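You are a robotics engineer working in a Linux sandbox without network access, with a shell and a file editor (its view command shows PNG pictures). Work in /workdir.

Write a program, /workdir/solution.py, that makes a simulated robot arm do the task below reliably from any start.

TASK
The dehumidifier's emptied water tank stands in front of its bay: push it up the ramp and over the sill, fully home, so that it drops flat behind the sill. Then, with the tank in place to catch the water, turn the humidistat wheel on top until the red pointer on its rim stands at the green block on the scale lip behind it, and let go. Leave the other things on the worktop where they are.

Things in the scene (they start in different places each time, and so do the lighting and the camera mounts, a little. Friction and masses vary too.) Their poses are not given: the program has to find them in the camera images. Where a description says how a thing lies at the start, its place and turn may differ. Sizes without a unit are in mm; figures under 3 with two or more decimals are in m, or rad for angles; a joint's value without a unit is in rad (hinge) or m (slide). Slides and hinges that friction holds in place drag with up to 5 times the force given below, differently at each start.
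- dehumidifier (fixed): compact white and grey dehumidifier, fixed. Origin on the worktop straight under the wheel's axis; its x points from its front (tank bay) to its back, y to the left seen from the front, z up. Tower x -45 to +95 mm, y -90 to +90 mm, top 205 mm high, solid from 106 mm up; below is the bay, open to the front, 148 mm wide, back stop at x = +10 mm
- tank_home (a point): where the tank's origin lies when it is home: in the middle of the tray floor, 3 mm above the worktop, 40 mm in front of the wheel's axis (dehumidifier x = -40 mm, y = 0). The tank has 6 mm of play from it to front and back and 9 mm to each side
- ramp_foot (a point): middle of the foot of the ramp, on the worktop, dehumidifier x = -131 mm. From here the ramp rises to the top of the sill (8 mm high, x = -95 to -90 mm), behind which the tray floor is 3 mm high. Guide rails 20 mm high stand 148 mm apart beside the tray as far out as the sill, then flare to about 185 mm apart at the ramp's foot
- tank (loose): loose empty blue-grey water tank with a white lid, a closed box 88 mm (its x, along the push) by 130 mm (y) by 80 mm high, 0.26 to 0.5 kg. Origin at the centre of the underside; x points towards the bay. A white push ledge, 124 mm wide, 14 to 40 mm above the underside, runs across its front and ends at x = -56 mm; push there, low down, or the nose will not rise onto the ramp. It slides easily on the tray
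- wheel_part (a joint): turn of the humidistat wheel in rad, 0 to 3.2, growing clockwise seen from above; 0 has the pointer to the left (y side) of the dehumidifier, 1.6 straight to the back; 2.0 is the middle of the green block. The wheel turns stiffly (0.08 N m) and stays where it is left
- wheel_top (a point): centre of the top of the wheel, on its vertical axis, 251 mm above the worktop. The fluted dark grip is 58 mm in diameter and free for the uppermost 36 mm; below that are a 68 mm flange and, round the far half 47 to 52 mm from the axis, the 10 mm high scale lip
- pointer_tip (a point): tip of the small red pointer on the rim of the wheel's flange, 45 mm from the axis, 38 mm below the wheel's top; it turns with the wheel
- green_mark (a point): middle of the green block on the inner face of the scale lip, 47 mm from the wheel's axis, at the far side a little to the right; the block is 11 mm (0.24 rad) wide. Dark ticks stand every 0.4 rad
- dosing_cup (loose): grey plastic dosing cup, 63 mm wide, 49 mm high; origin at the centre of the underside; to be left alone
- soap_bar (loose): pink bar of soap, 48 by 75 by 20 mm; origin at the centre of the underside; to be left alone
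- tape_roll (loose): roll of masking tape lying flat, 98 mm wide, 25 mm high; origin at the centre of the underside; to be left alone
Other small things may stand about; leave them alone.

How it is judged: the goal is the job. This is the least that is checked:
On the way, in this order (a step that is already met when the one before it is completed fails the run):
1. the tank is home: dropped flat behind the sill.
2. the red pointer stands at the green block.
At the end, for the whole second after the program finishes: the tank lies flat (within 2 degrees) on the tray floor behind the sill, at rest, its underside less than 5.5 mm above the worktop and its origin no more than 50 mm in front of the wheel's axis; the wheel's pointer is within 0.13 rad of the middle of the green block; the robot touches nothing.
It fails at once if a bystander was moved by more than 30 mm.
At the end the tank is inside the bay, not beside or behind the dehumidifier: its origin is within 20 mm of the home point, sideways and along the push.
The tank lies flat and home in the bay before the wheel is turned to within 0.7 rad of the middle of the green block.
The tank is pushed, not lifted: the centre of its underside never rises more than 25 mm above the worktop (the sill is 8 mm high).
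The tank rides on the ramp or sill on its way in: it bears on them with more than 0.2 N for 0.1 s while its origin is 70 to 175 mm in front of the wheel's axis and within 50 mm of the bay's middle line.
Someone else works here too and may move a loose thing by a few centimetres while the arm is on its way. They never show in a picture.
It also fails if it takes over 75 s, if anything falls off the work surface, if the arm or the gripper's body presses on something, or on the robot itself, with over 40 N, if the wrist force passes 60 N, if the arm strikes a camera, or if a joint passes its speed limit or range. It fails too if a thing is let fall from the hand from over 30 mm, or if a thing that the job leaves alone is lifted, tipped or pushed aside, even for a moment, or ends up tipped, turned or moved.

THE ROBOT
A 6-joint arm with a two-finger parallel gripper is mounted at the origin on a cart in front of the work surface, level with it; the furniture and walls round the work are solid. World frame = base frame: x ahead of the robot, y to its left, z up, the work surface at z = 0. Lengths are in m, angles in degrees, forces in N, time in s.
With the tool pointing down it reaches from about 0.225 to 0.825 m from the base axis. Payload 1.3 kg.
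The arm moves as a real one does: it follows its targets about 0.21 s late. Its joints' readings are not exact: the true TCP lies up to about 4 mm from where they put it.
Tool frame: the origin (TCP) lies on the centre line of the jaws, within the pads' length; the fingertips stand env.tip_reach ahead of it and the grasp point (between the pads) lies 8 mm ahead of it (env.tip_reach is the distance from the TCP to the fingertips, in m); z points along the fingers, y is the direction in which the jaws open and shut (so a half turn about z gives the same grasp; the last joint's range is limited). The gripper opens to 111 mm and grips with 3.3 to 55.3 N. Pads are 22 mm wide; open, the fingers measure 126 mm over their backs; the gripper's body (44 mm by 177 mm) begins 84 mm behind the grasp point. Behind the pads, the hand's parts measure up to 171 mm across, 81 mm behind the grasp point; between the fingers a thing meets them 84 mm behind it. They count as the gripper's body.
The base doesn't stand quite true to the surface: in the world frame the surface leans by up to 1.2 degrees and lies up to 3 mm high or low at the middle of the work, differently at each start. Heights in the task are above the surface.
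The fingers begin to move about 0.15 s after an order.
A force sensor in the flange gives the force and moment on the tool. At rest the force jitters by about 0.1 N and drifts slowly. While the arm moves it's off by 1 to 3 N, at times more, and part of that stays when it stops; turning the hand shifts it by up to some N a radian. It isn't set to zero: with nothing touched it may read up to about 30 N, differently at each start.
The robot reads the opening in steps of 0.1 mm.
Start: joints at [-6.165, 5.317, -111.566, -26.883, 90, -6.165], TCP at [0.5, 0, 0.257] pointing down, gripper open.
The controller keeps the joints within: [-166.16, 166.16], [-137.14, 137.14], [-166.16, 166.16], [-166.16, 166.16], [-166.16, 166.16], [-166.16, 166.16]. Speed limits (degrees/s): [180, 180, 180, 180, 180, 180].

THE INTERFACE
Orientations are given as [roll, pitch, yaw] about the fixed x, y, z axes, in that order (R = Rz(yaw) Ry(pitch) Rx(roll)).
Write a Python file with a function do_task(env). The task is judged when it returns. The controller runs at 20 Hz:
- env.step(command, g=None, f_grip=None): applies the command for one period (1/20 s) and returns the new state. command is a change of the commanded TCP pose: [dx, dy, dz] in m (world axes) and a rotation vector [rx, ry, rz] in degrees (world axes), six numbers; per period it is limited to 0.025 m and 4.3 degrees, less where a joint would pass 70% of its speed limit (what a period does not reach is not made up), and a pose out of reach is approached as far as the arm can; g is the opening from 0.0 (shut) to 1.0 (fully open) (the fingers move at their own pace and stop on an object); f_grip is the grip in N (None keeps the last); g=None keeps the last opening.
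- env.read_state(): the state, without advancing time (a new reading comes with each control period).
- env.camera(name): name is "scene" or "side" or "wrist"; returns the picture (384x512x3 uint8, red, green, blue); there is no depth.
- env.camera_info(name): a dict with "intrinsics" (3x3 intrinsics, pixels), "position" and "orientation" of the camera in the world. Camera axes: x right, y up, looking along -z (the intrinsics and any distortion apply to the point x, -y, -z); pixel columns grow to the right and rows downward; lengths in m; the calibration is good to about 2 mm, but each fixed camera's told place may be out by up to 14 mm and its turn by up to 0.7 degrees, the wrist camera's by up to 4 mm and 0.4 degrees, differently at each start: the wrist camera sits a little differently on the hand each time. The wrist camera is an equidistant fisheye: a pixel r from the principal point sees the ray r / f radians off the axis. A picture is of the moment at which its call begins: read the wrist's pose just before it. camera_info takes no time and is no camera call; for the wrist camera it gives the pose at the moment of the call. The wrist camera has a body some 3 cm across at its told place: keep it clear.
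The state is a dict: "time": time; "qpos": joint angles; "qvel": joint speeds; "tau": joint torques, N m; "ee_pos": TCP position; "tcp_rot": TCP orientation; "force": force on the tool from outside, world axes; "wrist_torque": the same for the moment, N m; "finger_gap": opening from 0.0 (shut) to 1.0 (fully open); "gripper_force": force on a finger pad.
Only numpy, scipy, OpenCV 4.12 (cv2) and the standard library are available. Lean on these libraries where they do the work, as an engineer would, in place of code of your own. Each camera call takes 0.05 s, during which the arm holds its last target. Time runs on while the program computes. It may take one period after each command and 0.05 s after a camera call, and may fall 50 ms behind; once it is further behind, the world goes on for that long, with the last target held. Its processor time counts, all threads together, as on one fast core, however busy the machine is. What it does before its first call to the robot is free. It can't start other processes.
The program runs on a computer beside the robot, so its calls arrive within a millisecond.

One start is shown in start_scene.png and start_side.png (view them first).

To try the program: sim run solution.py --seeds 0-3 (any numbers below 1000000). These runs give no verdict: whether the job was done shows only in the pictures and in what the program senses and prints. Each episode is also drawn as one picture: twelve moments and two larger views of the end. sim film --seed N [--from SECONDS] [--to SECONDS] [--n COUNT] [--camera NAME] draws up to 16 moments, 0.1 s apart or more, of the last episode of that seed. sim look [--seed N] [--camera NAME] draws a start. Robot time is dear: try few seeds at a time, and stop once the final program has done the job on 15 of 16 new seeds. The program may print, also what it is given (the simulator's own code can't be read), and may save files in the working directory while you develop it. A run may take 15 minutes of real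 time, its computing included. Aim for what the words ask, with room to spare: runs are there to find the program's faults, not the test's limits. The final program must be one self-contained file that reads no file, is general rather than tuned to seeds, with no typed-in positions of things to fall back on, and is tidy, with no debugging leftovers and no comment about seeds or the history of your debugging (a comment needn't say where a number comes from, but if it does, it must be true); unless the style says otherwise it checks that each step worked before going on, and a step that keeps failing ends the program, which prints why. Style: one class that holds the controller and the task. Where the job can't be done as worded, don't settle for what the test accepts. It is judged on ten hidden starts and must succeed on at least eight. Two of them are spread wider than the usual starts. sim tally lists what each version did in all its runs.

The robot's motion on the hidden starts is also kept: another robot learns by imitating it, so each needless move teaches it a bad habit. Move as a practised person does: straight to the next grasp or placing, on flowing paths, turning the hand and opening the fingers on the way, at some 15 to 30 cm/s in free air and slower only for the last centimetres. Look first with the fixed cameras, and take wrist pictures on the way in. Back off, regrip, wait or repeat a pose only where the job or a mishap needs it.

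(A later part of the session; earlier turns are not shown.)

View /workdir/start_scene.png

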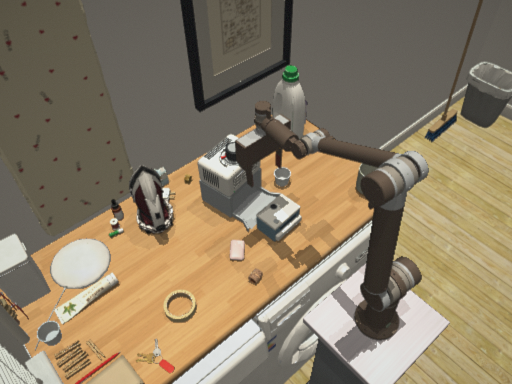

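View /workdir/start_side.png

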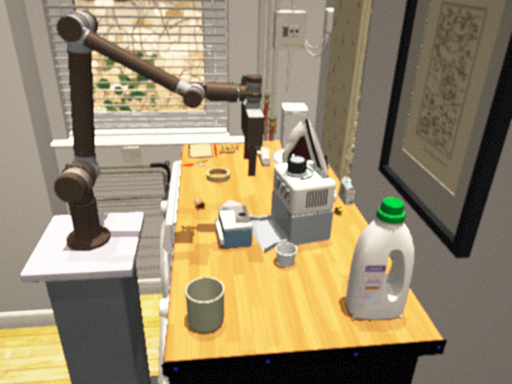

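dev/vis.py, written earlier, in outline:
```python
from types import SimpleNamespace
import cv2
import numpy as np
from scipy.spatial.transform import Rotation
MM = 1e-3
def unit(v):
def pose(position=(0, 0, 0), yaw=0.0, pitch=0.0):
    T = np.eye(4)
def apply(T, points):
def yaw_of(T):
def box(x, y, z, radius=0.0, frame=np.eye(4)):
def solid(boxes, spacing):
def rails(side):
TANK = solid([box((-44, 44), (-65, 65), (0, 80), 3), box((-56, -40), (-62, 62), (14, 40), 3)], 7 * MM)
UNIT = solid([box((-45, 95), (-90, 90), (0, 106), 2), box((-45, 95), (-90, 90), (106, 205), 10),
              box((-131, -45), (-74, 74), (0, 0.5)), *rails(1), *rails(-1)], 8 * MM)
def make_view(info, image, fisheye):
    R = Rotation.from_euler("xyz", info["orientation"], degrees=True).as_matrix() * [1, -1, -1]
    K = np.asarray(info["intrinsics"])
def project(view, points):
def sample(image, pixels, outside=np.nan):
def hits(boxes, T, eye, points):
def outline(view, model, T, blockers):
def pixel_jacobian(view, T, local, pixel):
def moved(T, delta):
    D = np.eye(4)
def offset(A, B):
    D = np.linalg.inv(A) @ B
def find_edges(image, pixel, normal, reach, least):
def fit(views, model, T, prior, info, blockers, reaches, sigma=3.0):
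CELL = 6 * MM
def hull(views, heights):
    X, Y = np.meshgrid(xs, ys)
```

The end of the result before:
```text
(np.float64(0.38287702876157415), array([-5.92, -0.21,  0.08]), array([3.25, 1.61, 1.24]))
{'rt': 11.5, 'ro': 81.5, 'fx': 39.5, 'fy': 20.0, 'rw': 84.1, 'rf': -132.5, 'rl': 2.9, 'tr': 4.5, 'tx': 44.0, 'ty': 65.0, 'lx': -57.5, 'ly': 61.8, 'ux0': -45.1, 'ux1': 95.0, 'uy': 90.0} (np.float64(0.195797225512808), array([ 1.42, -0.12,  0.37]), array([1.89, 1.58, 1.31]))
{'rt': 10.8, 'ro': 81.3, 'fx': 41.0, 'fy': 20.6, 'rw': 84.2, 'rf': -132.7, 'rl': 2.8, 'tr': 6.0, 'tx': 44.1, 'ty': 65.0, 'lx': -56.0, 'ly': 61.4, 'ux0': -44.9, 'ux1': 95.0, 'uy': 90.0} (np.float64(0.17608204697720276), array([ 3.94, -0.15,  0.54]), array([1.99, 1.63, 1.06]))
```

```bash
cd /workdir; cat > dev/kin.py <<'E'
import pickle,numpy as np
from scipy.optimize import least_squares
np.set_printoptions(suppress=True,linewidth=200,precision=3)
d,U,T,log,pics=pickle.load(open('data/exp.pkl','rb'))
q=np.radians([l[3]['qpos'] for l in log]);p=np.array([l[3]['ee_pos'] for l in log])
print(np.degrees(q[[0,60,180,290]]),[log[i][3]['tcp_rot'] for i in (0,60,180,290)])
r=p[:,0]*np.cos(q[:,0])+p[:,1]*np.sin(q[:,0])
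a=q[:,1];b=q[:,1]-q[:,2];c=b+q[:,3]
print(np.degrees(c[[0,60,180,290]]))
def fk(x,a,b,c): return x[0]+x[2]*np.sin(a)+x[3]*np.sin(b)+x[4]*np.sin(c)+x[5]*np.cos(c), x[1]+x[2]*np.cos(a)+x[3]*np.cos(b)+x[4]*np.cos(c)-x[5]*np.sin(c)
s=least_squares(lambda x:np.concatenate(np.array(fk(x,a,b,c))-[r,p[:,2]]),[0,.15,.4,.3,.1,.2]);print(s.x,np.abs(s.fun).max())
for R in (.225,.26,.29,.32,.36,.4):
  for tilt in (0,6,12,18,22):
    o=[]
    for z in (.042,.052,.12,.13):
        C=np.radians(90-tilt)
        k=least_squares(lambda y:np.array(fk(s.x,y[0],y[1],C))-[np.sqrt(R*R-.054**2),z],[.4,3.]).x
        o.append(np.degrees([k[0],k[0]-k[1],C-k[1]]))
    print(R,tilt,o[0].round(),'deg/mm',np.abs(o[1]-o[0]).max()/10,np.abs(o[3]-o[2]).max()/10,o[2].round())
E
python3 dev/kin.py
cat > dev/t4.py <<'E'
import sys,pickle,time; sys.path.insert(0,'dev')
from vis import *
for k in range(24):
    d=pickle.load(open(f'data/start{k}.pkl','rb'))
    V=[make_view(*d[c],c=='wrist') for c in ('scene','side','wrist')]
    X,Y,L=hull(V,(0,.04,.075,.195))
    ya=np.radians(np.arange(-42,43,6))
    su,U=search(X,Y,L,UNIT,ya); st,T=search(X,Y,L,TANK,ya)
    o=[]
    for M,A in((UNIT,U),(TANK,T)):
        o.append(max(search(X,Y,L,M,ya[::2],(x,y))[0] for x in (.25,.4,.55,.7,.85) for y in np.arange(-.45,.5,.15) if np.hypot(x-A[0,3],y-A[1,3])>.2))
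    print(k,'%.2f %.2f | %.2f %.2f'%(su,o[0],st,o[1]),offset(U,T)[:2].round(3))
    if k==2: cv2.imwrite('m.png',cv2.resize(np.hstack(list(L.values()))*255,None,fx=3,fy=3))
E
python3 dev/t4.py
```

View /workdir/m.png

```text
[[  -5.917    5.316 -111.571  -26.331   90.335   -6.166]
 [  -0.943   32.373 -148.425 -103.19    87.824    8.339]
 [  -4.853   43.391 -123.1    -98.283   86.815    7.111]
 [  -7.129   30.616  -78.171  -19.442   90.061  -40.464]] [array([-179.607,    0.517,    0.249]), array([179.673, -12.574,  -9.482]), array([179.676, -22.01 , -12.514]), array([179.621,  -0.538,  33.336])]
[90.556 77.608 68.208 89.345]
[-0.001  0.206  0.41   0.337  0.159  0.205] 0.00018598995049243228
0.225 0 [  56. -180. -146.] deg/mm 2.992191855792099 0.5048316071977205 [ -22. -163.  -51.]
0.225 6 [  60. -180. -156.] deg/mm 0.9660427509490944 0.6811269401051675 [ -20. -168.  -63.]
0.225 12 [  81. -180. -183.] deg/mm 2.344484333509331 1.224684427541601 [ -12. -174.  -84.]
0.225 18 [ 166. -180. -274.] deg/mm 1.4821133686954169 0.06435998015528384 [   4. -180. -112.]
0.225 22 [ 188. -180. -300.] deg/mm 35.65520007191946 0.1168978141123361 [  -6. -180. -106.]
0.26 0 [  27. -169. -106.] deg/mm 0.7530843892211024 0.45066277462056803 [ -13. -159.  -57.]
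0.26 6 [  53. -175. -145.] deg/mm 1.267983895158909 0.5801159354021891 [ -10. -164.  -70.]
0.26 12 [  87. -180. -189.] deg/mm 0.9833010017020655 0.8676555092681326 [  -2. -170.  -89.]
0.26 18 [ 114. -180. -222.] deg/mm 1.2694742846869502 3.144694871948424 [  34. -180. -142.]
0.26 22 [ 137. -180. -249.] deg/mm 0.9986453933720071 0.5264838550024138 [  35. -180. -147.]
0.29 0 [  24. -163.  -97.] deg/mm 0.5265324503219233 0.3977106779584929 [  -7. -156.  -59.]
0.29 6 [  36. -168. -120.] deg/mm 0.6509141076755526 0.48771288979453686 [  -4. -160.  -72.]
0.29 12 [  58. -173. -153.] deg/mm 0.7516953196815876 0.6461281193482762 [   2. -165.  -89.]
0.29 18 [ 110. -181. -219.] deg/mm 1.3975969450502987 0.9967129119386868 [  16. -171. -115.]
0.29 22 [ 119. -180. -231.] deg/mm 0.763955593439593 1.8805223757507434 [  41. -177. -149.]
0.32 0 [  23. -158.  -90.] deg/mm 0.4106566235916077 0.3502676589937714 [  -2. -152.  -60.]
0.32 6 [  31. -162. -109.] deg/mm 0.4723681798255683 0.41262870878153707 [   0. -156.  -73.]
0.32 12 [  44. -166. -131.] deg/mm 0.5161844044759419 0.5060276488499824 [   5. -161.  -88.]
0.32 18 [  61. -169. -157.] deg/mm 0.49310201989527014 0.6513799376527558 [  15. -166. -109.]
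0.32 22 [  73. -170. -175.] deg/mm 0.3950314228011663 0.7915075380940578 [  25. -169. -126.]
0.36 0 [  24. -151.  -84.] deg/mm 0.3198963081640983 0.2986830738483782 [   4. -146.  -60.]
0.36 6 [  29. -155. -100.] deg/mm 0.3519288547420928 0.3381634400852775 [   5. -150.  -72.]
0.36 12 [  37. -158. -117.] deg/mm 0.37468562672962946 0.3893936322454351 [   9. -155.  -86.]
0.36 18 [  47. -161. -136.] deg/mm 0.3849328611286026 0.4528861792115748 [  16. -159. -103.]
0.36 22 [  55. -162. -149.] deg/mm 0.37411608398190593 0.4982480266486832 [  22. -162. -115.]
0.4 0 [  25. -144.  -79.] deg/mm 0.2630154347164222 0.2587394274038616 [   9. -140.  -58.]
0.4 6 [  29. -148.  -93.] deg/mm 0.28222167521497565 0.28481571472649136 [  10. -144.  -70.]
0.4 12 [  34. -151. -108.] deg/mm 0.29576174900048074 0.3155529595330407 [  13. -148.  -83.]
0.4 18 [  42. -154. -124.] deg/mm 0.30804535520413834 0.3490695598415542 [  17. -152.  -98.]
0.4 22 [  47. -155. -135.] deg/mm 0.31123543729367925 0.3700222887012458 [  22. -155. -109.]
0 0.53 0.35 | 0.79 0.54 [-0.194  0.02 ]
1 0.50 0.35 | 0.75 0.60 [-0.189  0.003]
2 0.35 0.30 | 0.72 0.62 [-0.187  0.002]
3 0.54 0.40 | 0.76 0.53 [-0.206 -0.013]
4 0.43 0.29 | 0.74 0.50 [-0.198  0.006]
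5 0.46 0.31 | 0.77 0.58 [-0.199 -0.018]
6 0.35 0.29 | 0.63 0.53 [-0.192  0.006]
7 0.61 0.37 | 0.82 0.49 [-0.201 -0.006]
8 0.49 0.29 | 0.70 0.46 [-0.187 -0.004]
9 0.43 0.29 | 0.76 0.51 [-0.186  0.021]
10 0.49 0.29 | 0.71 0.45 [-0.193  0.004]
11 0.70 0.24 | 0.72 0.49 [-0.192 -0.022]
12 0.59 0.31 | 0.77 0.48 [-0.2    0.009]
13 0.55 0.30 | 0.80 0.50 [-0.198  0.007]
14 0.45 0.30 | 0.72 0.52 [-0.181  0.014]
15 0.45 0.30 | 0.69 0.45 [-0.192  0.006]
16 0.50 0.37 | 0.82 0.53 [-0.198 -0.006]
17 0.65 0.36 | 0.78 0.52 [-0.194 -0.011]
18 0.62 0.28 | 0.75 0.49 [-0.195 -0.005]
19 0.54 0.28 | 0.76 0.51 [-0.192  0.008]
20 0.56 0.37 | 0.78 0.44 [-0.202 -0.   ]
21 0.62 0.27 | 0.76 0.49 [-0.192  0.008]
22 0.42 0.32 | 0.76 0.52 [-0.186  0.013]
23 0.61 0.30 | 0.79 0.53 [-0.197  0.001]
[ WARN:0@8.019] global loadsave.cpp:1063 imwrite_ Unsupported depth image for selected encoder is fallbacked to CV_8U.
```

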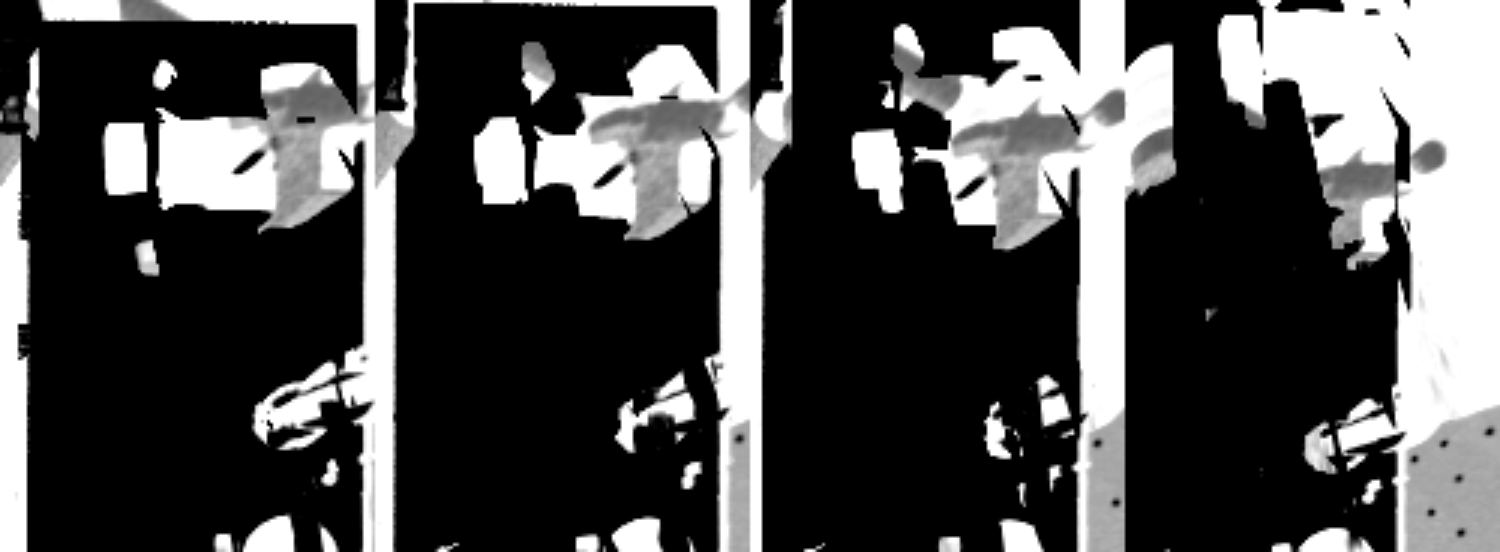

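```bash
cd /workdir; cat > solution.py <<'E'
"""Push the dehumidifier's tank home, then turn the humidistat wheel to the green block.

Seeing: the worktop is orange and the appliance is not, so a red-against-blue map gives
shadow-free outlines. A visual hull from all three cameras finds both parts roughly; an
edge fit of their box models to wrist pictures, taken on the move, makes the poses exact.

Moving: a hand pose is (x, y, z, yaw, tilt), where tilt swings the fingertips forward.
The hand follows splines whose control points are rebuilt from the latest estimates.
Units are m, rad, N and s; the models' sizes are in mm.
"""
from types import SimpleNamespace

import cv2
import numpy as np
from scipy.interpolate import BSpline
from scipy.spatial.transform import Rotation

cv2.setNumThreads(1)

MM = 1e-3
DEG = np.pi / 180
PERIOD = 0.05
TRIES = 3

START = (0.5, 0.0, 0.257, 0.0, 0.0)     # the hand pose that the controller starts from
METRIC = np.array([1, 1, 1, 0.25, 0.25])  # weighs turning against travel
ACCELERATION = 0.7
PAD_HALF = 11 * MM
JAW_SPAN = 111 * MM

LEDGE_X = -56 * MM          # in the tank's frame
LID_Z = 80 * MM
STOP_X = -34 * MM           # the tank's origin against the back stop, in the unit's frame
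THROAT_X = -139 * MM        # the same as its nose enters the straight rails
PUSH_Z = 24 * MM
PUSH_OPENING = 0.72

WHEEL_TOP = 251 * MM
WHEEL_WIDTH = 58 * MM
SCALE_Z = 214 * MM
GRIP_DEPTH = 24 * MM
GRIP_FORCE = 35.0
WHEEL_OPENING = 0.85
WHEEL_TOLERANCE = 0.05


# ---------------------------------------------------------------- geometry

def normalised(v):
    return v / np.maximum(np.linalg.norm(v, axis=-1, keepdims=True), 1e-12)


def frame(position=(0, 0, 0), yaw=0.0):
    T = np.eye(4)
    T[:3, :3] = Rotation.from_euler("z", yaw).as_matrix()
    T[:3, 3] = position
    return T


def apply(T, points):
    return np.asarray(points) @ T[:3, :3].T + T[:3, 3]


def yaw_of(T):
    return np.arctan2(T[1, 0], T[0, 0])


def moved(T, delta):
    """T after a shift and a rotation vector given in its own axes."""
    D = frame(delta[:3])
    D[:3, :3] = Rotation.from_rotvec(delta[3:]).as_matrix()
    return T @ D


def offset(A, B):
    """The shift and rotation vector of B in the frame A."""
    D = np.linalg.solve(A, B)
    return np.r_[D[:3, 3], Rotation.from_matrix(D[:3, :3]).as_rotvec()]


def hand_rotation(hand):
    return Rotation.from_euler("xyz", [np.pi, -hand[4], hand[3]])


def spread(xy, z, tilt, yaw):
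    """Covariance of a pose from its standard deviations in mm and degrees."""
    return np.diag([xy * MM, xy * MM, z * MM, tilt * DEG, tilt * DEG, yaw * DEG]) ** 2


# ---------------------------------------------------------------- models

def box(x, y, z, rounding=0.0, within=np.eye(4)):
    low, high = np.sort([x, y, z]).T * MM
    return SimpleNamespace(frame=within @ frame((low + high) / 2), half=(high - low) / 2,
                           rounding=rounding * MM)


def disc(centre, radius, dark):
    """A round mark on a level face, darker or lighter than what surrounds it."""
    angle = np.linspace(0, 2 * np.pi, 20, endpoint=False)
    out = np.c_[np.cos(angle), np.sin(angle), 0 * angle]
    along = np.cross([0, 0, 1], out)
    return np.c_[(centre + radius * out) * MM, along, out if dark else -out]


def solid(boxes, discs):
    """A model: its boxes, points along their edges, and points round its marks."""
    edges = []
    for b in boxes:
        axes, core = b.frame[:3, :3].T, b.half - b.rounding
        for k, i, j in ((0, 1, 2), (1, 2, 0), (2, 0, 1)):
            count = int(2 * core[k] / (7 * MM))
            for s in np.linspace(-1, 1, 2 * count + 1)[1::2]:
                for u, v in ((1, 1), (1, -1), (-1, 1), (-1, -1)):
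                    point = s * core[k] * axes[k] + u * core[i] * axes[i] + v * core[j] * axes[j]
                    edges.append(np.r_[b.frame[:3, 3] + point, axes[k], u * axes[i], v * axes[j],
                                       b.rounding])
    return SimpleNamespace(boxes=boxes, edges=np.array(edges), marks=np.concatenate(discs))


def guide_rail(side):
    flare = frame((-95 * MM, side * 77.5 * MM, 0), -side * np.arctan2(20, 36))
    return [box((-95, -45), (side * 74, side * 81), (0, 20), 1.5),
            box((-40.5, 0), (-3.5, 3.5), (0, 20), 1.5, flare)]


TANK = solid([box((-44, 44), (-65, 65), (0, 80), 3.5),
              box((-56, -40), (-62, 62), (14, 40), 3)],
             [disc((22.3, 0, 80.5), 11, True), disc((-25.7, 39.6, 80.5), 9, True)])
UNIT = solid([box((-45, 95), (-90, 90), (0, 106), 3),
              box((-45, 95), (-90, 90), (106, 205), 11),
              box((-132.3, -95), (-84, 84), (0, 0.5)),
              box((-95, -45), (-74, 74), (0, 0.5)),
              *guide_rail(1), *guide_rail(-1)],
             [disc((0, 0, 251.2), 21.2, False)])


def hand_boxes(gap):
    """The fingers and the gripper's body in the tool frame, a little oversize."""
    inner = gap * JAW_SPAN / MM / 2
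    fingers = [box((-14, 14), (s * (inner - 4), s * (inner + 16)), (-76, 22)) for s in (1, -1)]
    return [*fingers, box((-25, 25), (-92, 92), (-130, -70))]


# ---------------------------------------------------------------- pictures

def make_view(info, image, fisheye):
    axes = Rotation.from_euler("xyz", info["orientation"], degrees=True).as_matrix() * [1, -1, -1]
    K = np.asarray(info["intrinsics"])
    rgb = cv2.GaussianBlur(image.astype(np.float32), (0, 0), 0.8)
    red, green, blue = cv2.split(rgb)
    return SimpleNamespace(axes=axes, eye=np.asarray(info["position"]), focal=K[0, 0],
                           centre=K[:2, 2], fisheye=fisheye, rgb=rgb, blockers=[],
                           warmth=(red - blue) / (red + blue + 10),
                           brightness=cv2.log(red + green + blue + 20))


def project(view, points):
    p = (points - view.eye) @ view.axes
    if view.fisheye:
        r = np.hypot(p[..., 0], p[..., 1]) + 1e-12
        scale = np.arctan2(r, p[..., 2]) / r
    else:
        scale = 1 / np.maximum(p[..., 2], MM)
    return view.centre + view.focal * scale[..., None] * p[..., :2]


def sample(image, pixels):
    """Bilinear lookup; NaN outside the picture."""
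    return cv2.remap(image, pixels.astype(np.float32), None, cv2.INTER_LINEAR,
                     borderValue=(np.nan,) * 4)


def crosses(solids, eye, points, extent=np.inf):
    """Which sight lines, followed to `extent` times the way to the points, meet a box."""
    hit = np.zeros(len(points), bool)
    for boxes, T in solids:
        for b in boxes:
            F = T @ b.frame
            origin, ray = (eye - F[:3, 3]) @ F[:3, :3], (points - eye) @ F[:3, :3] + 1e-12
            t1, t2 = (-b.half - origin) / ray, (b.half - origin) / ray
            enter, leave = np.minimum(t1, t2).max(1), np.maximum(t1, t2).min(1)
            hit |= np.maximum(enter, 0) < np.minimum(leave, extent)
    return hit


def expected_edges(view, model, T, others):
    """The model's outline against the worktop and its marks, as far as this view sees them.

    Returns model points, their pixels, the pixel directions in which the picture should
    rise, and which points belong to marks (rising in brightness, the others in warmth).
    """
    solids = [(model.boxes, T), *others, *view.blockers]
    point, along, face_a, face_b, rounding = np.hsplit(model.edges, [3, 6, 9, 12])
    sight = point - (view.eye - T[:3, 3]) @ T[:3, :3]
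    out = normalised(np.cross(sight, along))
    out *= np.sign((out * (face_a + face_b)).sum(1, keepdims=True))
    rim = (sight * face_a).sum(1) * (sight * face_b).sum(1) < 0
    outline = np.c_[point + rounding * out, along, out][rim]
    beside = outline[:, :3] + (2 * MM + 0.45 * rounding[rim]) * outline[:, 6:]
    outline = outline[~crosses(solids, view.eye, apply(T, beside))]
    marks = model.marks[~crosses(solids, view.eye, apply(T, model.marks[:, :3]), 0.99)]

    point, along, out = np.hsplit(np.r_[outline, marks], 3)
    pixel, ahead, outside = project(view, apply(T, [point, point + MM * along, point + MM * out]))
    normal = normalised(ahead - pixel)[:, ::-1] * [1, -1]
    normal *= np.sign((normal * (outside - pixel)).sum(1, keepdims=True))
    is_mark = np.arange(len(point)) >= len(outline)
    seen = ((pixel > 4) & (pixel < np.array(view.warmth.shape[::-1]) - 5)).all(1)
    return point[seen], pixel[seen], normal[seen], is_mark[seen]


def find_edges(view, pixel, normal, is_mark, reach):
    """Distance along each normal, within `reach` pixels, to a rising edge, and if there is one."""
    steps = np.arange(-reach - 2, reach + 2.1, 0.5)
    lines = pixel[:, None] + steps[:, None] * normal[:, None]
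    profile = np.where(is_mark[:, None], sample(view.brightness, lines) / 0.15,
                       sample(view.warmth, lines) / 0.09)
    rise, at = np.nan_to_num(profile[:, 6:] - profile[:, :-6]), steps[3:-3]
    best = (np.minimum(rise, 3) * (1 - 0.3 * np.abs(at) / reach) + 0.3 * rise).argmax(1)
    peak = rise[np.arange(len(pixel)), best]
    weight = np.maximum(rise - peak[:, None] / 2, 0) * (np.abs(at - at[best, None]) <= 2.5)
    return weight @ at / (weight.sum(1) + 1e-9), peak > 1


def fit(view, model, guess, covariance, others, reaches):
    """Robust edge fit of a model's pose under a Gaussian prior about the guess."""
    T, prior = guess, np.linalg.inv(covariance)
    for reach in reaches:
        point, pixel, normal, is_mark = expected_edges(view, model, T, others)
        if len(point) < 12:
            return SimpleNamespace(pose=guess, covariance=covariance, matched=0, share=0.0)
        shift, found = find_edges(view, pixel, normal, is_mark, reach)
        axes = np.broadcast_to(np.eye(3)[:, None], (3, *point.shape))
        nudged = project(view, apply(T, point + 1e-5 * np.r_[axes, np.cross(axes, point)]))
        J, shift = ((nudged - pixel) * normal).sum(2).T[found] / 1e-5, shift[found]
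        delta, pull = np.zeros(6), prior @ offset(T, guess)
        for scale in np.geomspace(reach, max(1, reach / 4), 4):
            weighted = J.T / (1 + ((shift - J @ delta) / scale) ** 2) ** 2 / 2.5 ** 2
            information = prior + weighted @ J
            delta = np.linalg.solve(information, pull + weighted @ shift)
        T = moved(T, delta)
    matched = int((np.abs(shift - J @ delta) < 2).sum())
    return SimpleNamespace(pose=T, covariance=np.linalg.inv(information), matched=matched,
                           share=matched / len(point))


def fit_rough(view, model, guess, covariance, others, good):
    """Fit from a rough guess, trying neighbouring guesses until the share matched is good."""
    results = []
    for x, y in ((0, 0), (1, 0), (-1, 0), (0, 1), (0, -1)):
        start = guess @ frame((12 * MM * x, 12 * MM * y, 0))
        results.append(fit(view, model, start, covariance, others, (20, 10, 5, 3)))
        if results[-1].share > good:
            return results[-1]
    return max(results, key=lambda result: result.matched)


def floor_grid(x, y, cell):
    return np.dstack(np.meshgrid(np.arange(*x, cell), np.arange(*y, cell), [0.0]))


def hull(views, grid, heights):
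    """For each height, a map of where no camera looks through to the worktop (1) or one does (0)."""
    layers = {}
    for view in views:
        wood = np.nanpercentile(sample(view.warmth, project(view, grid))[::3, ::3], 80)
        for z in heights:
            pixels = project(view, grid + [0, 0, z])
            filled = np.clip((wood - sample(view.warmth, pixels) - 0.09) / 0.08, 0, 1)
            filled[sample(view.brightness, pixels) < np.log(100)] = np.nan
            layers[z] = np.fmin(layers.get(z, filled), filled)
    return {z: np.nan_to_num(layer, nan=0.5) for z, layer in layers.items()}


def hull_scores(layers, cell, model, yaws):
    """How well the model's cross-sections, with free space round them, match at each pose."""
    n = int(max((np.abs(b.frame[:2, 3]) + b.half[:2]).max() for b in model.boxes) * 1.25 / cell) + 4
    patch = floor_grid((-n, n + 1), (-n, n + 1), 1) * cell
    kernels = {}
    for z in layers:
        inside = np.any([(np.abs(apply(np.linalg.inv(b.frame), patch + [0, 0, z])) <= b.half + 1e-6)
                         .all(2) for b in model.boxes], axis=0)
        if inside.any():
            ring = (cv2.dilate(inside.astype(np.uint8), np.ones((9, 9))) > 0) & ~inside
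            kernels[z] = (inside / inside.sum() - ring / ring.sum()).astype(np.float32)
    turns = [cv2.getRotationMatrix2D((n, n), -yaw / DEG, 1) for yaw in yaws]
    return np.array([np.mean([cv2.filter2D(layers[z], -1, cv2.warpAffine(k, turn, k.shape),
                                           borderType=cv2.BORDER_REPLICATE)
                              for z, k in kernels.items()], axis=0) for turn in turns])


def best_pose(scores, grid, yaws):
    turn, row, column = np.unravel_index(scores.argmax(), scores.shape)
    return frame(grid[row, column], yaws[turn])


def find_parts(views):
    """Rough poses of the unit and of the tank that stands before its ramp."""
    cell, yaws = 6 * MM, np.arange(-42, 43, 6) * DEG
    grid = floor_grid((0.22, 0.93), (-0.5, 0.5), cell)
    layers = hull(views, grid, (0, 0.04, 0.075, 0.195))
    unit, tank = (hull_scores(layers, cell, model, yaws) for model in (UNIT, TANK))
    tank_nearby = cv2.dilate(tank.max(0), np.ones((15, 15)))
    before_ramp = np.array([-0.2, 0, 0])
    for scores, yaw in zip(unit, yaws):
        shift = np.c_[np.eye(2), -apply(frame(yaw=yaw), before_ramp)[:2] / cell]
        scores += cv2.warpAffine(tank_nearby, shift, tank_nearby.shape[::-1])
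    unit_pose = best_pose(unit, grid, yaws)
    far = np.linalg.norm(grid - apply(unit_pose, before_ramp), axis=2) > 0.09
    return unit_pose, best_pose(tank - far, grid, yaws)


def find_tank_near(view, last):
    """Rough pose of a tank that has been shifted by some centimetres."""
    cell, yaws = 5 * MM, np.arange(-24, 25, 8) * DEG
    grid = floor_grid((-0.16, 0.16), (-0.17, 0.17), cell)
    layers = hull([view], apply(last, grid), (LID_Z - 5 * MM,))
    far = np.linalg.norm(grid, axis=2) > 0.07
    return last @ best_pose(hull_scores(layers, cell, TANK, yaws) - far, grid, yaws)


def scale_bearings(view, unit):
    """Bearings of the red pointer and the green block about the wheel's axis (None if unseen)."""
    angle = np.arange(-110, 110, 0.5) * DEG
    bearings = []
    for channel, radii in ((0, (36, 43)), (1, (47.5, 51.5))):
        radius = np.linspace(*radii, 6)[:, None] * MM
        ring = np.dstack(np.broadcast_arrays(radius * np.cos(angle), radius * np.sin(angle), SCALE_Z))
        points = apply(unit, ring)
        rgb = np.nan_to_num(sample(view.rgb, project(view, points)))
        rest = np.delete(rgb, channel, axis=2).max(2)
        purity = (rgb[..., channel] - rest) / (rgb[..., channel] + rest + 25)
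        strength = np.clip(purity - 0.12, 0, 0.15).mean(0)
        strength[crosses(view.blockers, view.eye, points[3], 1)] = 0
        peak = np.convolve(strength, np.ones(15), "same").argmax()
        strength[np.abs(angle - angle[peak]) > 0.25] = 0
        bearings.append(np.average(angle, weights=strength) if strength.sum() > 0.4 else None)
    return bearings


# ---------------------------------------------------------------- controller and task

class DehumidifierTask:
    def __init__(self, env):
        self.env = env
        self.state = env.read_state()
        self.hand = np.array(START)     # the commanded pose
        self.speed = 0.0
        self.opening = 1.0
        self.unit = self.tank = None    # fits: pose and covariance
        self.tank_in_sight = False
        self.pointer = None             # bearing in the unit's frame
        self.green = np.pi / 2 - 2.0
        self.yaw_at_green = None        # hand yaw that brings the pointer to the green block

    def run(self):
        self.survey()
        self.insist(self.push_tank_home, "the tank would not go home")
        self.insist(self.set_wheel, "the pointer would not stay at the green block")
        print("done: the tank is home and the pointer stands at the green block")

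    def insist(self, attempt, failure):
        """Repeat an attempt, which returns what went wrong or None, a few times at most."""
        for _ in range(TRIES):
            trouble = attempt()
            if trouble is None:
                return
            print(f"{attempt.__name__}: {trouble}")
        self.hold(0.3)
        raise RuntimeError(failure)

    # ---- motion

    def command(self, hand):
        """Command a pose, or as much of the way to it as one period allows."""
        change = hand - self.hand
        excess = max(np.linalg.norm(change[:3]) / 0.024, np.linalg.norm(change[3:]) / (4.2 * DEG), 1)
        hand = self.hand + change / excess
        turn = hand_rotation(hand) * hand_rotation(self.hand).inv()
        self.state = self.env.step(np.r_[hand[:3] - self.hand[:3], turn.as_rotvec(degrees=True)],
                                   self.opening, GRIP_FORCE)
        self.hand = hand

    def hold(self, seconds, until=lambda: False):
        self.speed = 0.0
        for _ in range(round(seconds / PERIOD)):
            if until():
                return
            self.command(self.hand)

    def yield_to_contact(self):
        """Pull the target back to where the hand really is."""
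        self.speed = 0.0
        self.command(np.r_[self.state["ee_pos"], self.hand[3:]])

    def follow(self, route, look=None, stop=None, end_speed=0.0, every=5):
        """Run from the commanded pose along the spline of route(); False if stop() ended it.

        route() gives control points, each a hand pose and a speed limit, and is asked again
        after each look(), which gets a wrist picture every few periods. The period for which
        a picture holds the target is made up in the steps before and after it.
        """
        wanted = np.array(route())
        first = np.r_[self.hand, wanted[0, 5]]
        points = np.vstack([first, wanted])
        degree = min(3, len(wanted))
        knots = np.r_[[0] * degree, np.linspace(0, 1, len(points) - degree + 1), [1] * degree]
        grid = np.linspace(0, 1, 150)
        spline = BSpline(knots, np.eye(len(points)), degree)
        basis, u, tick = spline(grid), 0.0, 0
        while u < 1 or np.abs(wanted - points[1:])[-1, :5].max() > 1.5 * MM:
            points[1:] += np.clip(0.35 * (wanted - points[1:]), -0.007 / np.r_[METRIC, 1],
                                  0.007 / np.r_[METRIC, 1])
            curve = basis @ points
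            legs = np.linalg.norm(np.diff(curve[:, :5], axis=0) * METRIC, axis=1) + 1e-9
            arc = np.r_[0, np.cumsum(legs)]
            tick += 1
            dt = PERIOD * (1.5 if look and tick > 1 and tick % every < 2 else 1)
            here = np.interp(u, grid, arc)
            limits = np.r_[curve[:-1, 5], end_speed]
            room = np.maximum(arc - here - self.speed * dt / 2, 0)
            allowed = np.sqrt(limits ** 2 + 2 * ACCELERATION * room)[grid >= u].min()
            self.speed = min(self.speed + ACCELERATION * dt, max(allowed, 0.015))
            u = np.interp(here + self.speed * dt, arc, grid)
            self.command((spline(u) @ points)[:5])
            if stop and stop():
                return False
            if look and tick % every == 0:
                look(self.wrist_view())
                wanted = np.array(route())
        return True

    def force_guard(self, limit):
        """A stop condition: the force has changed by more than the limit since now."""
        rest = self.state["force"].copy()
        return lambda: np.linalg.norm(self.state["force"] - rest) > limit

    def pushing(self, T, x, z, speed):
        """Control point that has the fingertips' front corners at (x, 0, z) in the frame T.

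        The hand leans back to keep the camera off the tower, but stands upright near
        the base, where leaning would fold the elbow to its limit.
        """
        tip, yaw = apply(T, [x, 0, z]), yaw_of(T)
        tilt = np.interp(np.hypot(*tip[:2]), [0.29, 0.335, 0.46], [-7, 0, 20]) * DEG
        corner = hand_rotation([0, 0, 0, yaw, tilt]).apply([PAD_HALF, 0, self.env.tip_reach])
        return np.r_[tip - corner, yaw, tilt, speed]

    # ---- seeing

    def wrist_view(self):
        state = self.env.read_state()
        view = make_view(self.env.camera_info("wrist"), self.env.camera("wrist"), True)
        tool = frame(state["ee_pos"])
        tool[:3, :3] = Rotation.from_euler("xyz", state["tcp_rot"], degrees=True).as_matrix()
        view.blockers = [(hand_boxes(state["finger_gap"]), tool)]
        view.hand_yaw = yaw_of(tool)
        return view

    def survey(self):
        self.insist(self.locate_parts, "cannot find the tank and the dehumidifier")

    def locate_parts(self):
        fixed = [make_view(self.env.camera_info(name), self.env.camera(name), False)
                 for name in ("scene", "side")]
        view = self.wrist_view()
        unit, tank = find_parts([*fixed, view])
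        rough = spread(30, 5, 0.7, 15)
        self.unit = fit_rough(view, UNIT, unit, rough, [(TANK.boxes, tank)], 0.75)
        self.tank = fit_rough(view, TANK, tank, rough, [(UNIT.boxes, self.unit.pose)], 0.85)
        if min(self.unit.share, self.tank.share) < 0.5:
            return "the outlines in the wrist picture do not match"
        return None

    def track_unit(self, view):
        result = fit(view, UNIT, self.unit.pose, self.unit.covariance + spread(1, 0.5, 0.05, 0.1),
                     [(TANK.boxes, self.tank.pose)], (7, 3))
        if result.share > 0.5:
            self.unit = result

    def track_tank(self, view):
        """Refit the tank, searching round its last place if someone has moved it."""
        others = [(UNIT.boxes, self.unit.pose)]
        loose = self.tank.covariance + spread(20, 0.3, 0.02, 10)
        result = fit(view, TANK, self.tank.pose, loose, others, (10, 5, 3))
        if result.share < 0.8:
            afresh = fit_rough(view, TANK, find_tank_near(view, self.tank.pose), loose, others, 0.8)
            result = max(result, afresh, key=lambda r: r.share)
        self.tank_in_sight = result.share > 0.65
        if self.tank_in_sight:
            self.tank = result

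    def watch_bay(self, view):
        self.track_tank(view)
        self.track_unit(view)

    def watch_wheel(self, view):
        self.track_unit(view)
        camera = offset(self.unit.pose, frame(view.eye))
        if camera[2] < WHEEL_TOP + 0.07:
            return
        pointer, green = scale_bearings(view, self.unit.pose)
        if green is not None and camera[0] > 0 and abs(green - self.green) < 0.15:
            self.green = green
        if pointer is not None:
            self.pointer = pointer
            self.yaw_at_green = view.hand_yaw + self.green - pointer

    def tank_in_bay(self):
        """The tank's x, y and yaw in the unit's frame."""
        return offset(self.unit.pose, self.tank.pose)[[0, 1, 5]]

    # ---- the tank

    def push_tank_home(self):
        trouble = self.reach_ledge() or self.push()
        self.back_out()
        if trouble:
            return trouble
        x, y, _ = self.tank_in_bay()
        if not self.tank_in_sight or x < STOP_X - 10 * MM or abs(y) > 15 * MM:
            return f"the tank is not seen home (x {x / MM:.0f} mm, y {y / MM:.0f} mm)"
        return None

    def reach_ledge(self):
        """Swing down behind the tank, following it with the wrist camera."""
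        def route():
            T = self.tank.pose
            return [self.pushing(T, LEDGE_X - 0.030, min(self.height, 0.21), 0.26),
                    self.pushing(T, LEDGE_X - 0.030, 0.100, 0.17),
                    self.pushing(T, LEDGE_X - 0.028, PUSH_Z + 0.004, 0.13),
                    self.pushing(T, LEDGE_X - 0.018, PUSH_Z, 0.07),
                    self.pushing(T, LEDGE_X - 0.003, PUSH_Z, 0.05)]

        self.height = self.hand[2]
        self.opening = PUSH_OPENING
        if not self.follow(route, self.watch_bay, self.force_guard(12), end_speed=0.05, every=4):
            self.yield_to_contact()
            return "the hand met something on its way down"
        return None if self.tank_in_sight else "lost sight of the tank"

    def push(self):
        """Steer the tank onto the bay's middle line and push until it meets the back stop."""
        x0, y0, yaw0 = self.tank_in_bay()
        rise = offset(self.unit.pose, self.tank.pose)[2]

        def along(x, speed):
            left = np.clip((THROAT_X - x) / max(THROAT_X - x0, 0.03), 0, 1)
            lift = np.interp(x, [-0.15, -0.1, -0.055], [rise, 0, 5 * MM])
            T = self.unit.pose @ frame((x, y0 * left, 0), yaw0 * left)
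            return self.pushing(T, LEDGE_X, PUSH_Z + lift, speed)

        near = STOP_X - 10 * MM
        places = np.linspace(min(x0, near - 0.01), near, 12)[1:]
        run_in = [along(x, np.interp(x, [THROAT_X, THROAT_X + 0.03], [0.06, 0.09])) for x in places]
        if not self.follow(lambda: run_in, stop=self.force_guard(13), end_speed=0.025):
            self.yield_to_contact()
            return "the tank stuck on its way in"
        self.follow(lambda: [along(STOP_X + 12 * MM, 0.022)], stop=self.force_guard(4.5))
        self.yield_to_contact()
        self.tank.pose = self.unit.pose @ frame((STOP_X, 0, 3 * MM))
        return None

    def back_out(self):
        """Leave the ledge backwards and upwards, and see where the tank stands."""
        T, (x, y, z) = self.unit.pose, offset(self.unit.pose, frame(self.hand[:3]))[:3]
        route = [np.r_[apply(T, [x - back, y, z + up]), self.hand[3:], speed]
                 for back, up, speed in ((0.02, 0.004, 0.15), (0.033, 0.04, 0.2), (0.035, 0.1, 0.2))]
        self.follow(lambda: route, self.watch_bay, end_speed=0.2)

    # ---- the wheel

    def over_wheel(self, x, tip_z, yaw, speed):
        return np.r_[apply(self.unit.pose, [x, 0, tip_z + self.env.tip_reach]), yaw, 0, speed]

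    def grip_yaw(self):
        """Hand yaw that keeps the pointer under the camera and well away from the fingers."""
        facing = 0 if self.pointer is None else np.clip(self.pointer - 20 * DEG, -50 * DEG, 45 * DEG)
        return yaw_of(self.unit.pose) + facing

    def set_wheel(self):
        trouble = self.reach_wheel() or self.grip_wheel() or self.turn_wheel()
        self.let_go()
        if trouble is None and abs(self.pointer - self.green) > WHEEL_TOLERANCE:
            trouble = f"the pointer is {self.pointer - self.green:.2f} rad off"
        return trouble

    def reach_wheel(self):
        """Rise past the tower's front, arch over the wheel and come down round it."""
        x = offset(self.unit.pose, frame(self.hand[:3]))[0]
        from_bay, (yaw, tilt) = self.hand[2] < WHEEL_TOP, self.hand[3:]

        def route():
            goal = self.grip_yaw()
            descent = [self.over_wheel(0, WHEEL_TOP + 0.045, goal, 0.2),
                       self.over_wheel(0, WHEEL_TOP + 0.012, goal, 0.13),
                       self.over_wheel(0, WHEEL_TOP - GRIP_DEPTH, goal, 0.08)]
            if not from_bay:
                return descent[1:]
            climb = [self.over_wheel(x, 0.2, yaw, 0.26),
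                     self.over_wheel(x + 0.015, WHEEL_TOP + 0.05, (2 * yaw + goal) / 3, 0.26)]
            climb[0][4], climb[1][4] = tilt, 0.7 * tilt
            return climb + descent

        self.opening = WHEEL_OPENING
        if not self.follow(route, self.watch_wheel, self.force_guard(22), every=4):
            self.yield_to_contact()
            return "the hand met something on its way to the wheel"
        return "the pointer is not to be seen" if self.pointer is None else None

    def centred(self, yaw):
        """A hand pose that gives way to the wheel, whose axis guides the gripping hand."""
        xy = self.hand[:2] + 0.25 * (self.state["ee_pos"][:2] - self.hand[:2])
        return np.r_[xy, self.hand[2], yaw, 0]

    def grip_wheel(self):
        self.hold(0.1)
        self.opening = 0.0
        for _ in range(round(1.5 / PERIOD)):
            self.command(self.hand)
            if self.state["gripper_force"] > 0.6 * GRIP_FORCE:
                break
        gap = self.state["finger_gap"] * JAW_SPAN
        return f"the fingers closed to {gap / MM:.0f} mm" if abs(gap - WHEEL_WIDTH) > 6 * MM else None

    def turn_wheel(self):
        """Turn the hand until the wrist camera sees the pointer at the green block."""
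        self.watch_wheel(self.wrist_view())
        overload, rate, rested = self.force_guard(35), 0.0, 0
        for tick in range(1, round(6 / PERIOD)):
            dt = PERIOD * (1.5 if tick % 6 < 2 else 1)
            left = self.yaw_at_green - self.hand[3]
            rate = min(rate + 3.5 * dt, 55 * DEG, np.sqrt(2 * 2.0 * abs(left)))
            self.command(self.centred(self.hand[3] + np.clip(left, -rate * dt, rate * dt)))
            if overload():
                return "the wheel pulls too hard at the hand"
            rested = rested + 1 if abs(left) < 0.015 else 0
            if tick % 6 == 0 or rested == 4:
                self.watch_wheel(self.wrist_view())
                if rested >= 4 and abs(self.pointer - self.green) < WHEEL_TOLERANCE / 2:
                    return None
        return "the wheel does not follow the hand"

    def let_go(self):
        """Open, lift the fingers clear of the wheel and look at the pointer once more."""
        self.opening = WHEEL_OPENING
        self.hold(1.0, until=lambda: self.state["finger_gap"] * JAW_SPAN > WHEEL_WIDTH + 10 * MM)
        clear = np.r_[self.hand + [0, 0, GRIP_DEPTH + 0.025, 0, 0], 0.18]
        self.follow(lambda: [clear])
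        self.hold(0.15)
        self.watch_wheel(self.wrist_view())


def do_task(env):
    try:
        DehumidifierTask(env).run()
    except RuntimeError as error:
        print(f"stopped: {error}")
E
cat > dev/mk.py <<'E'
import sys
src=open('/workdir/solution.py').read()
src+=open('/workdir/dev/hook.py').read()
if len(sys.argv)>1: src+='\n'+sys.argv[1]+'\n'
open('/workdir/dev/run.py','w').write(src)
E
cat > dev/hook.py <<'E'

import pickle,time
np.set_printoptions(suppress=True,linewidth=200,precision=1)
ONLY=None
def tweak(task): pass
def do_task(env):
    L=[];PIC=[];task=DehumidifierTask(env);ph=['']
    class W:
        tip_reach=env.tip_reach
        read_state=staticmethod(env.read_state); camera_info=staticmethod(env.camera_info)
        def camera(s,n):
            a=(ph[0],n,env.read_state(),env.camera_info(n)); im=env.camera(n); PIC.append((*a,im)); return im
        def step(s,c,g,f):
            st=env.step(c,g,f); L.append((ph[0],task.hand.copy(),np.array(c),st)); return st
    task.env=W()
    TR=[]
    def wrap(name):
        fn=getattr(task,name)
        def w(*a):
            ph[0]=name; n=len(L); f0=task.state['force'].copy()
            r=fn(*a)
            F=max([np.linalg.norm(l[3]['force']-f0) for l in L[n:]] or [0])
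            x,y,a=task.tank_in_bay()
            ex=''
            if name=='locate_parts': ex='unit %s %.1f shares %.2f %.2f'%(task.unit.pose[:3,3]*1e3,yaw_of(task.unit.pose)/DEG,task.unit.share,task.tank.share)
            if name=='reach_ledge':
                P=np.array([t[1] for t in TR]); j=np.linalg.norm(np.diff(P[:,:2],axis=0),axis=1)
                ex='minshare %.2f q3 %.0f dz %.1f'%(min(t[2] for t in TR),min(l[3]['qpos'][2] for l in L),offset(task.unit.pose,task.tank.pose)[2]*1e3)+''.join(' JUMP t=%.2f z=%.0f %s'%(TR[i+1][0],TR[i+1][3]*1e3,(P[i+1]-P[i])*[1e3,1e3,57.3]) for i in np.where(j>.005)[0])
            if name=='push': ex='tcp %s err %s'%(offset(task.unit.pose,frame(task.state['ee_pos']))[:3]*1e3,(L[-6][3]['ee_pos']-L[-6][1][:3])*1e3)
            if name=='back_out': ex='share %.2f n %d sight %s'%(task.tank.share,task.tank.matched,task.tank_in_sight)
            if name in('reach_wheel','grip_wheel','turn_wheel','let_go'): ex='ptr %s green %.3f share %.2f gap %.1f tcp %s tz %.2f'%(task.pointer and round(np.pi/2-task.pointer,3),np.pi/2-task.green,task.unit.share,task.state['finger_gap']*111,offset(task.unit.pose,frame(task.state['ee_pos']))[:3]*1e3,task.state['wrist_torque'][2])
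            else: ex='tank %.0f %.0f %.0f '%(x*1e3,y*1e3,a/DEG)+ex
            print('%-12s t=%5.2f F=%4.1f %s %s'%(name,env.read_state()['time'],F,ex,r or ''))
            if name==ONLY: raise RuntimeError('cut')
            return r
        setattr(task,name,w)
    tt=task.track_tank
    def tt2(v):
        if not TR: TR.append((0,task.tank_in_bay(),1,0))
        tt(v); TR.append((env.read_state()['time'],task.tank_in_bay(),task.tank.share if task.tank_in_sight else 0,task.state['ee_pos'][2]))
    task.track_tank=tt2
    tweak(task)
    for n in ('locate_parts','reach_ledge','push','back_out','centre_tank','reach_wheel','grip_wheel','turn_wheel','let_go'):
        if hasattr(task,n): wrap(n)
    try: task.run()
    except RuntimeError as e: print('stopped',e)
    finally:
        name='/workdir/data/r_%d.pkl'%(int(time.time()*1e5)%10**9)
        pickle.dump((L,PIC,task.unit and task.unit.pose,task.tank and task.tank.pose),open(name,'wb')); print(name)
E
cat > dev/t5.py <<'E'
import sys,pickle,time; sys.path.insert(0,'.')
from solution import *
np.set_printoptions(suppress=True,linewidth=200,precision=1)
f=lambda o:np.r_[o[:3]*1e3,np.degrees(o[3:])]
for k in range(24):
    d=pickle.load(open(f'data/start{k}.pkl','rb'))
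    class E:
        read_state=lambda s:d['state']; camera_info=lambda s,n:d[n][0]; camera=lambda s,n:d[n][1]
    t=DehumidifierTask(E()); t0=time.process_time(); r=t.locate_parts(); t1=time.process_time()
    T=t.tank.pose.copy(); ok=0;tm=0; rng=np.random.default_rng(k)
    print(k,r,f(offset(np.eye(4),t.unit.pose)),f(offset(t.unit.pose,T)),'%.2f %.2f %.3f'%(t.unit.share,t.tank.share,t1-t0),end=' ')
    for i in range(8):
        a=rng.uniform(0,6.3); t.tank.pose=T@frame((.04*np.cos(a),.04*np.sin(a),0),rng.uniform(-.2,.2))
        t0=time.process_time(); t.track_tank(t.wrist_view()); tm=max(tm,time.process_time()-t0); ok+=np.abs(offset(T,t.tank.pose)[:2]).max()<.003
    print(ok,'%.3f'%tm)
E
python3 dev/t5.py
```

```text
0 None [688.5 -25.6   3.6   0.6  -0.1 -12.9] [-190.1   10.9    0.3   -0.6    0.     3.6] 1.00 1.00 0.153 8 0.018
1 None [634.1 -59.8   1.2  -0.4  -0.1  10.9] [-195.8   -3.4   -1.8    0.5    0.3   -1.4] 0.93 1.00 0.151 8 0.019
2 None [ 642.7 -224.8   -3.3    0.3   -0.3    1.1] [-197.6   -1.6   -0.    -0.2    0.1   -4.5] 0.93 1.00 0.149 8 0.018
3 None [634.6 -13.2  -1.    0.6  -0.4 -11.2] [-193.2    5.6   -0.4   -0.6    0.4   -5.8] 0.95 1.00 0.152 8 0.018
4 None [687.1 -84.   -2.9   0.1  -0.2  -6.1] [-197.6   -4.9   -0.4   -0.2    0.2   -6.3] 0.95 0.92 0.149 8 0.018
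5 None [705.1 -71.   -1.3  -0.1   0.4 -10.8] [-191.7   -3.9   -0.7   -0.1   -0.3   -4.5] 1.00 0.97 0.149 8 0.018
6 None [ 656.2 -150.3    1.    -0.     0.4   -3.4] [-188.9    2.9   -1.3   -0.    -0.1   -2.6] 0.96 0.87 0.153 8 0.020
7 None [619.   54.1   2.8   0.7  -0.5  -7.5] [-196.     9.8   -0.3   -0.6    0.4    5.5] 0.77 1.00 0.157 8 0.020
8 None [657.8  53.1  -0.1  -0.1   0.3   6.5] [-190.4   -3.1   -2.1    0.1   -0.1   -1.7] 0.98 1.00 0.160 8 0.021
9 None [672.  -91.7   0.1  -0.1   0.3   6.6] [-191.7   12.5   -1.6   -0.    -0.     5.3] 0.94 1.00 0.158 8 0.021
10 None [ 619.  -187.3   -2.2    0.2    0.1   -9.2] [-193.3  -12.8   -1.1   -0.2    0.1    4.5] 0.97 0.96 0.159 8 0.020
11 None [633.2 119.1   4.1  -0.3  -1.   -8.6] [-196.5   -7.5   -0.9    0.1    1.    -5.4] 0.75 1.00 0.170 8 0.019
12 None [637.1   7.6   0.8   0.2   0.3  -6.7] [-198.4   13.    -1.1   -0.2   -0.1   -6.6] 0.97 1.00 0.157 8 0.018
13 None [637.8 -53.2  -2.5  -0.4  -0.7 -12.5] [-197.4   13.1    0.8    0.3    0.8   -5.3] 0.98 1.00 0.153 8 0.018
14 None [646.5 -63.3   2.6  -0.2  -0.8   8.4] [-192.5    1.    -0.8    0.1    0.7    2.7] 0.94 1.00 0.159 8 0.020
15 None [ 630.  -176.9   -1.3    0.1   -0.2   -4.2] [-197.2   -4.8   -0.4   -0.1    0.2    1.5] 0.94 1.00 0.161 8 0.018
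16 None [668.6 -43.3   4.2  -0.2   0.2  -4.4] [-192.7  -13.6   -1.6    0.4   -0.1    4.5] 0.99 0.97 0.160 8 0.019
17 None [637.9  36.2  -0.1   0.9   0.  -12. ] [-193.4  -11.5   -1.1   -0.7    0.1   -1.9] 0.95 1.00 0.159 8 0.019
18 None [657.4  61.2   5.7   0.5  -1.  -11.2] [-189.3    1.7    0.7   -0.4    0.7    1.3] 0.96 1.00 0.157 8 0.018
19 None [632.3  21.3   2.   -0.4  -0.6   0.1] [-194.6  -12.5    0.6    0.3    0.5    6.4] 0.97 1.00 0.152 8 0.017
20 None [677.2  97.6   3.2   0.1  -0.4 -11.8] [-196.3    7.1   -2.7    0.1    0.1    0.6] 0.81 1.00 0.152 8 0.017
21 None [643.6 -58.6   2.5  -0.4   0.6 -10.8] [-192.8   15.    -2.9    0.4   -0.3   -5.7] 0.99 0.98 0.150 8 0.018
22 None [690.3 -61.3  -1.8  -0.1   0.3   3.6] [-193.9   14.5   -2.2   -0.    -0.1    4.4] 0.99 0.97 0.155 8 0.018
23 None [635.2 -15.4   5.9  -0.4  -0.4 -10.5] [-193.    10.5   -1.4    0.3    0.4   -3.8] 0.96 1.00 0.157 8 0.018
```

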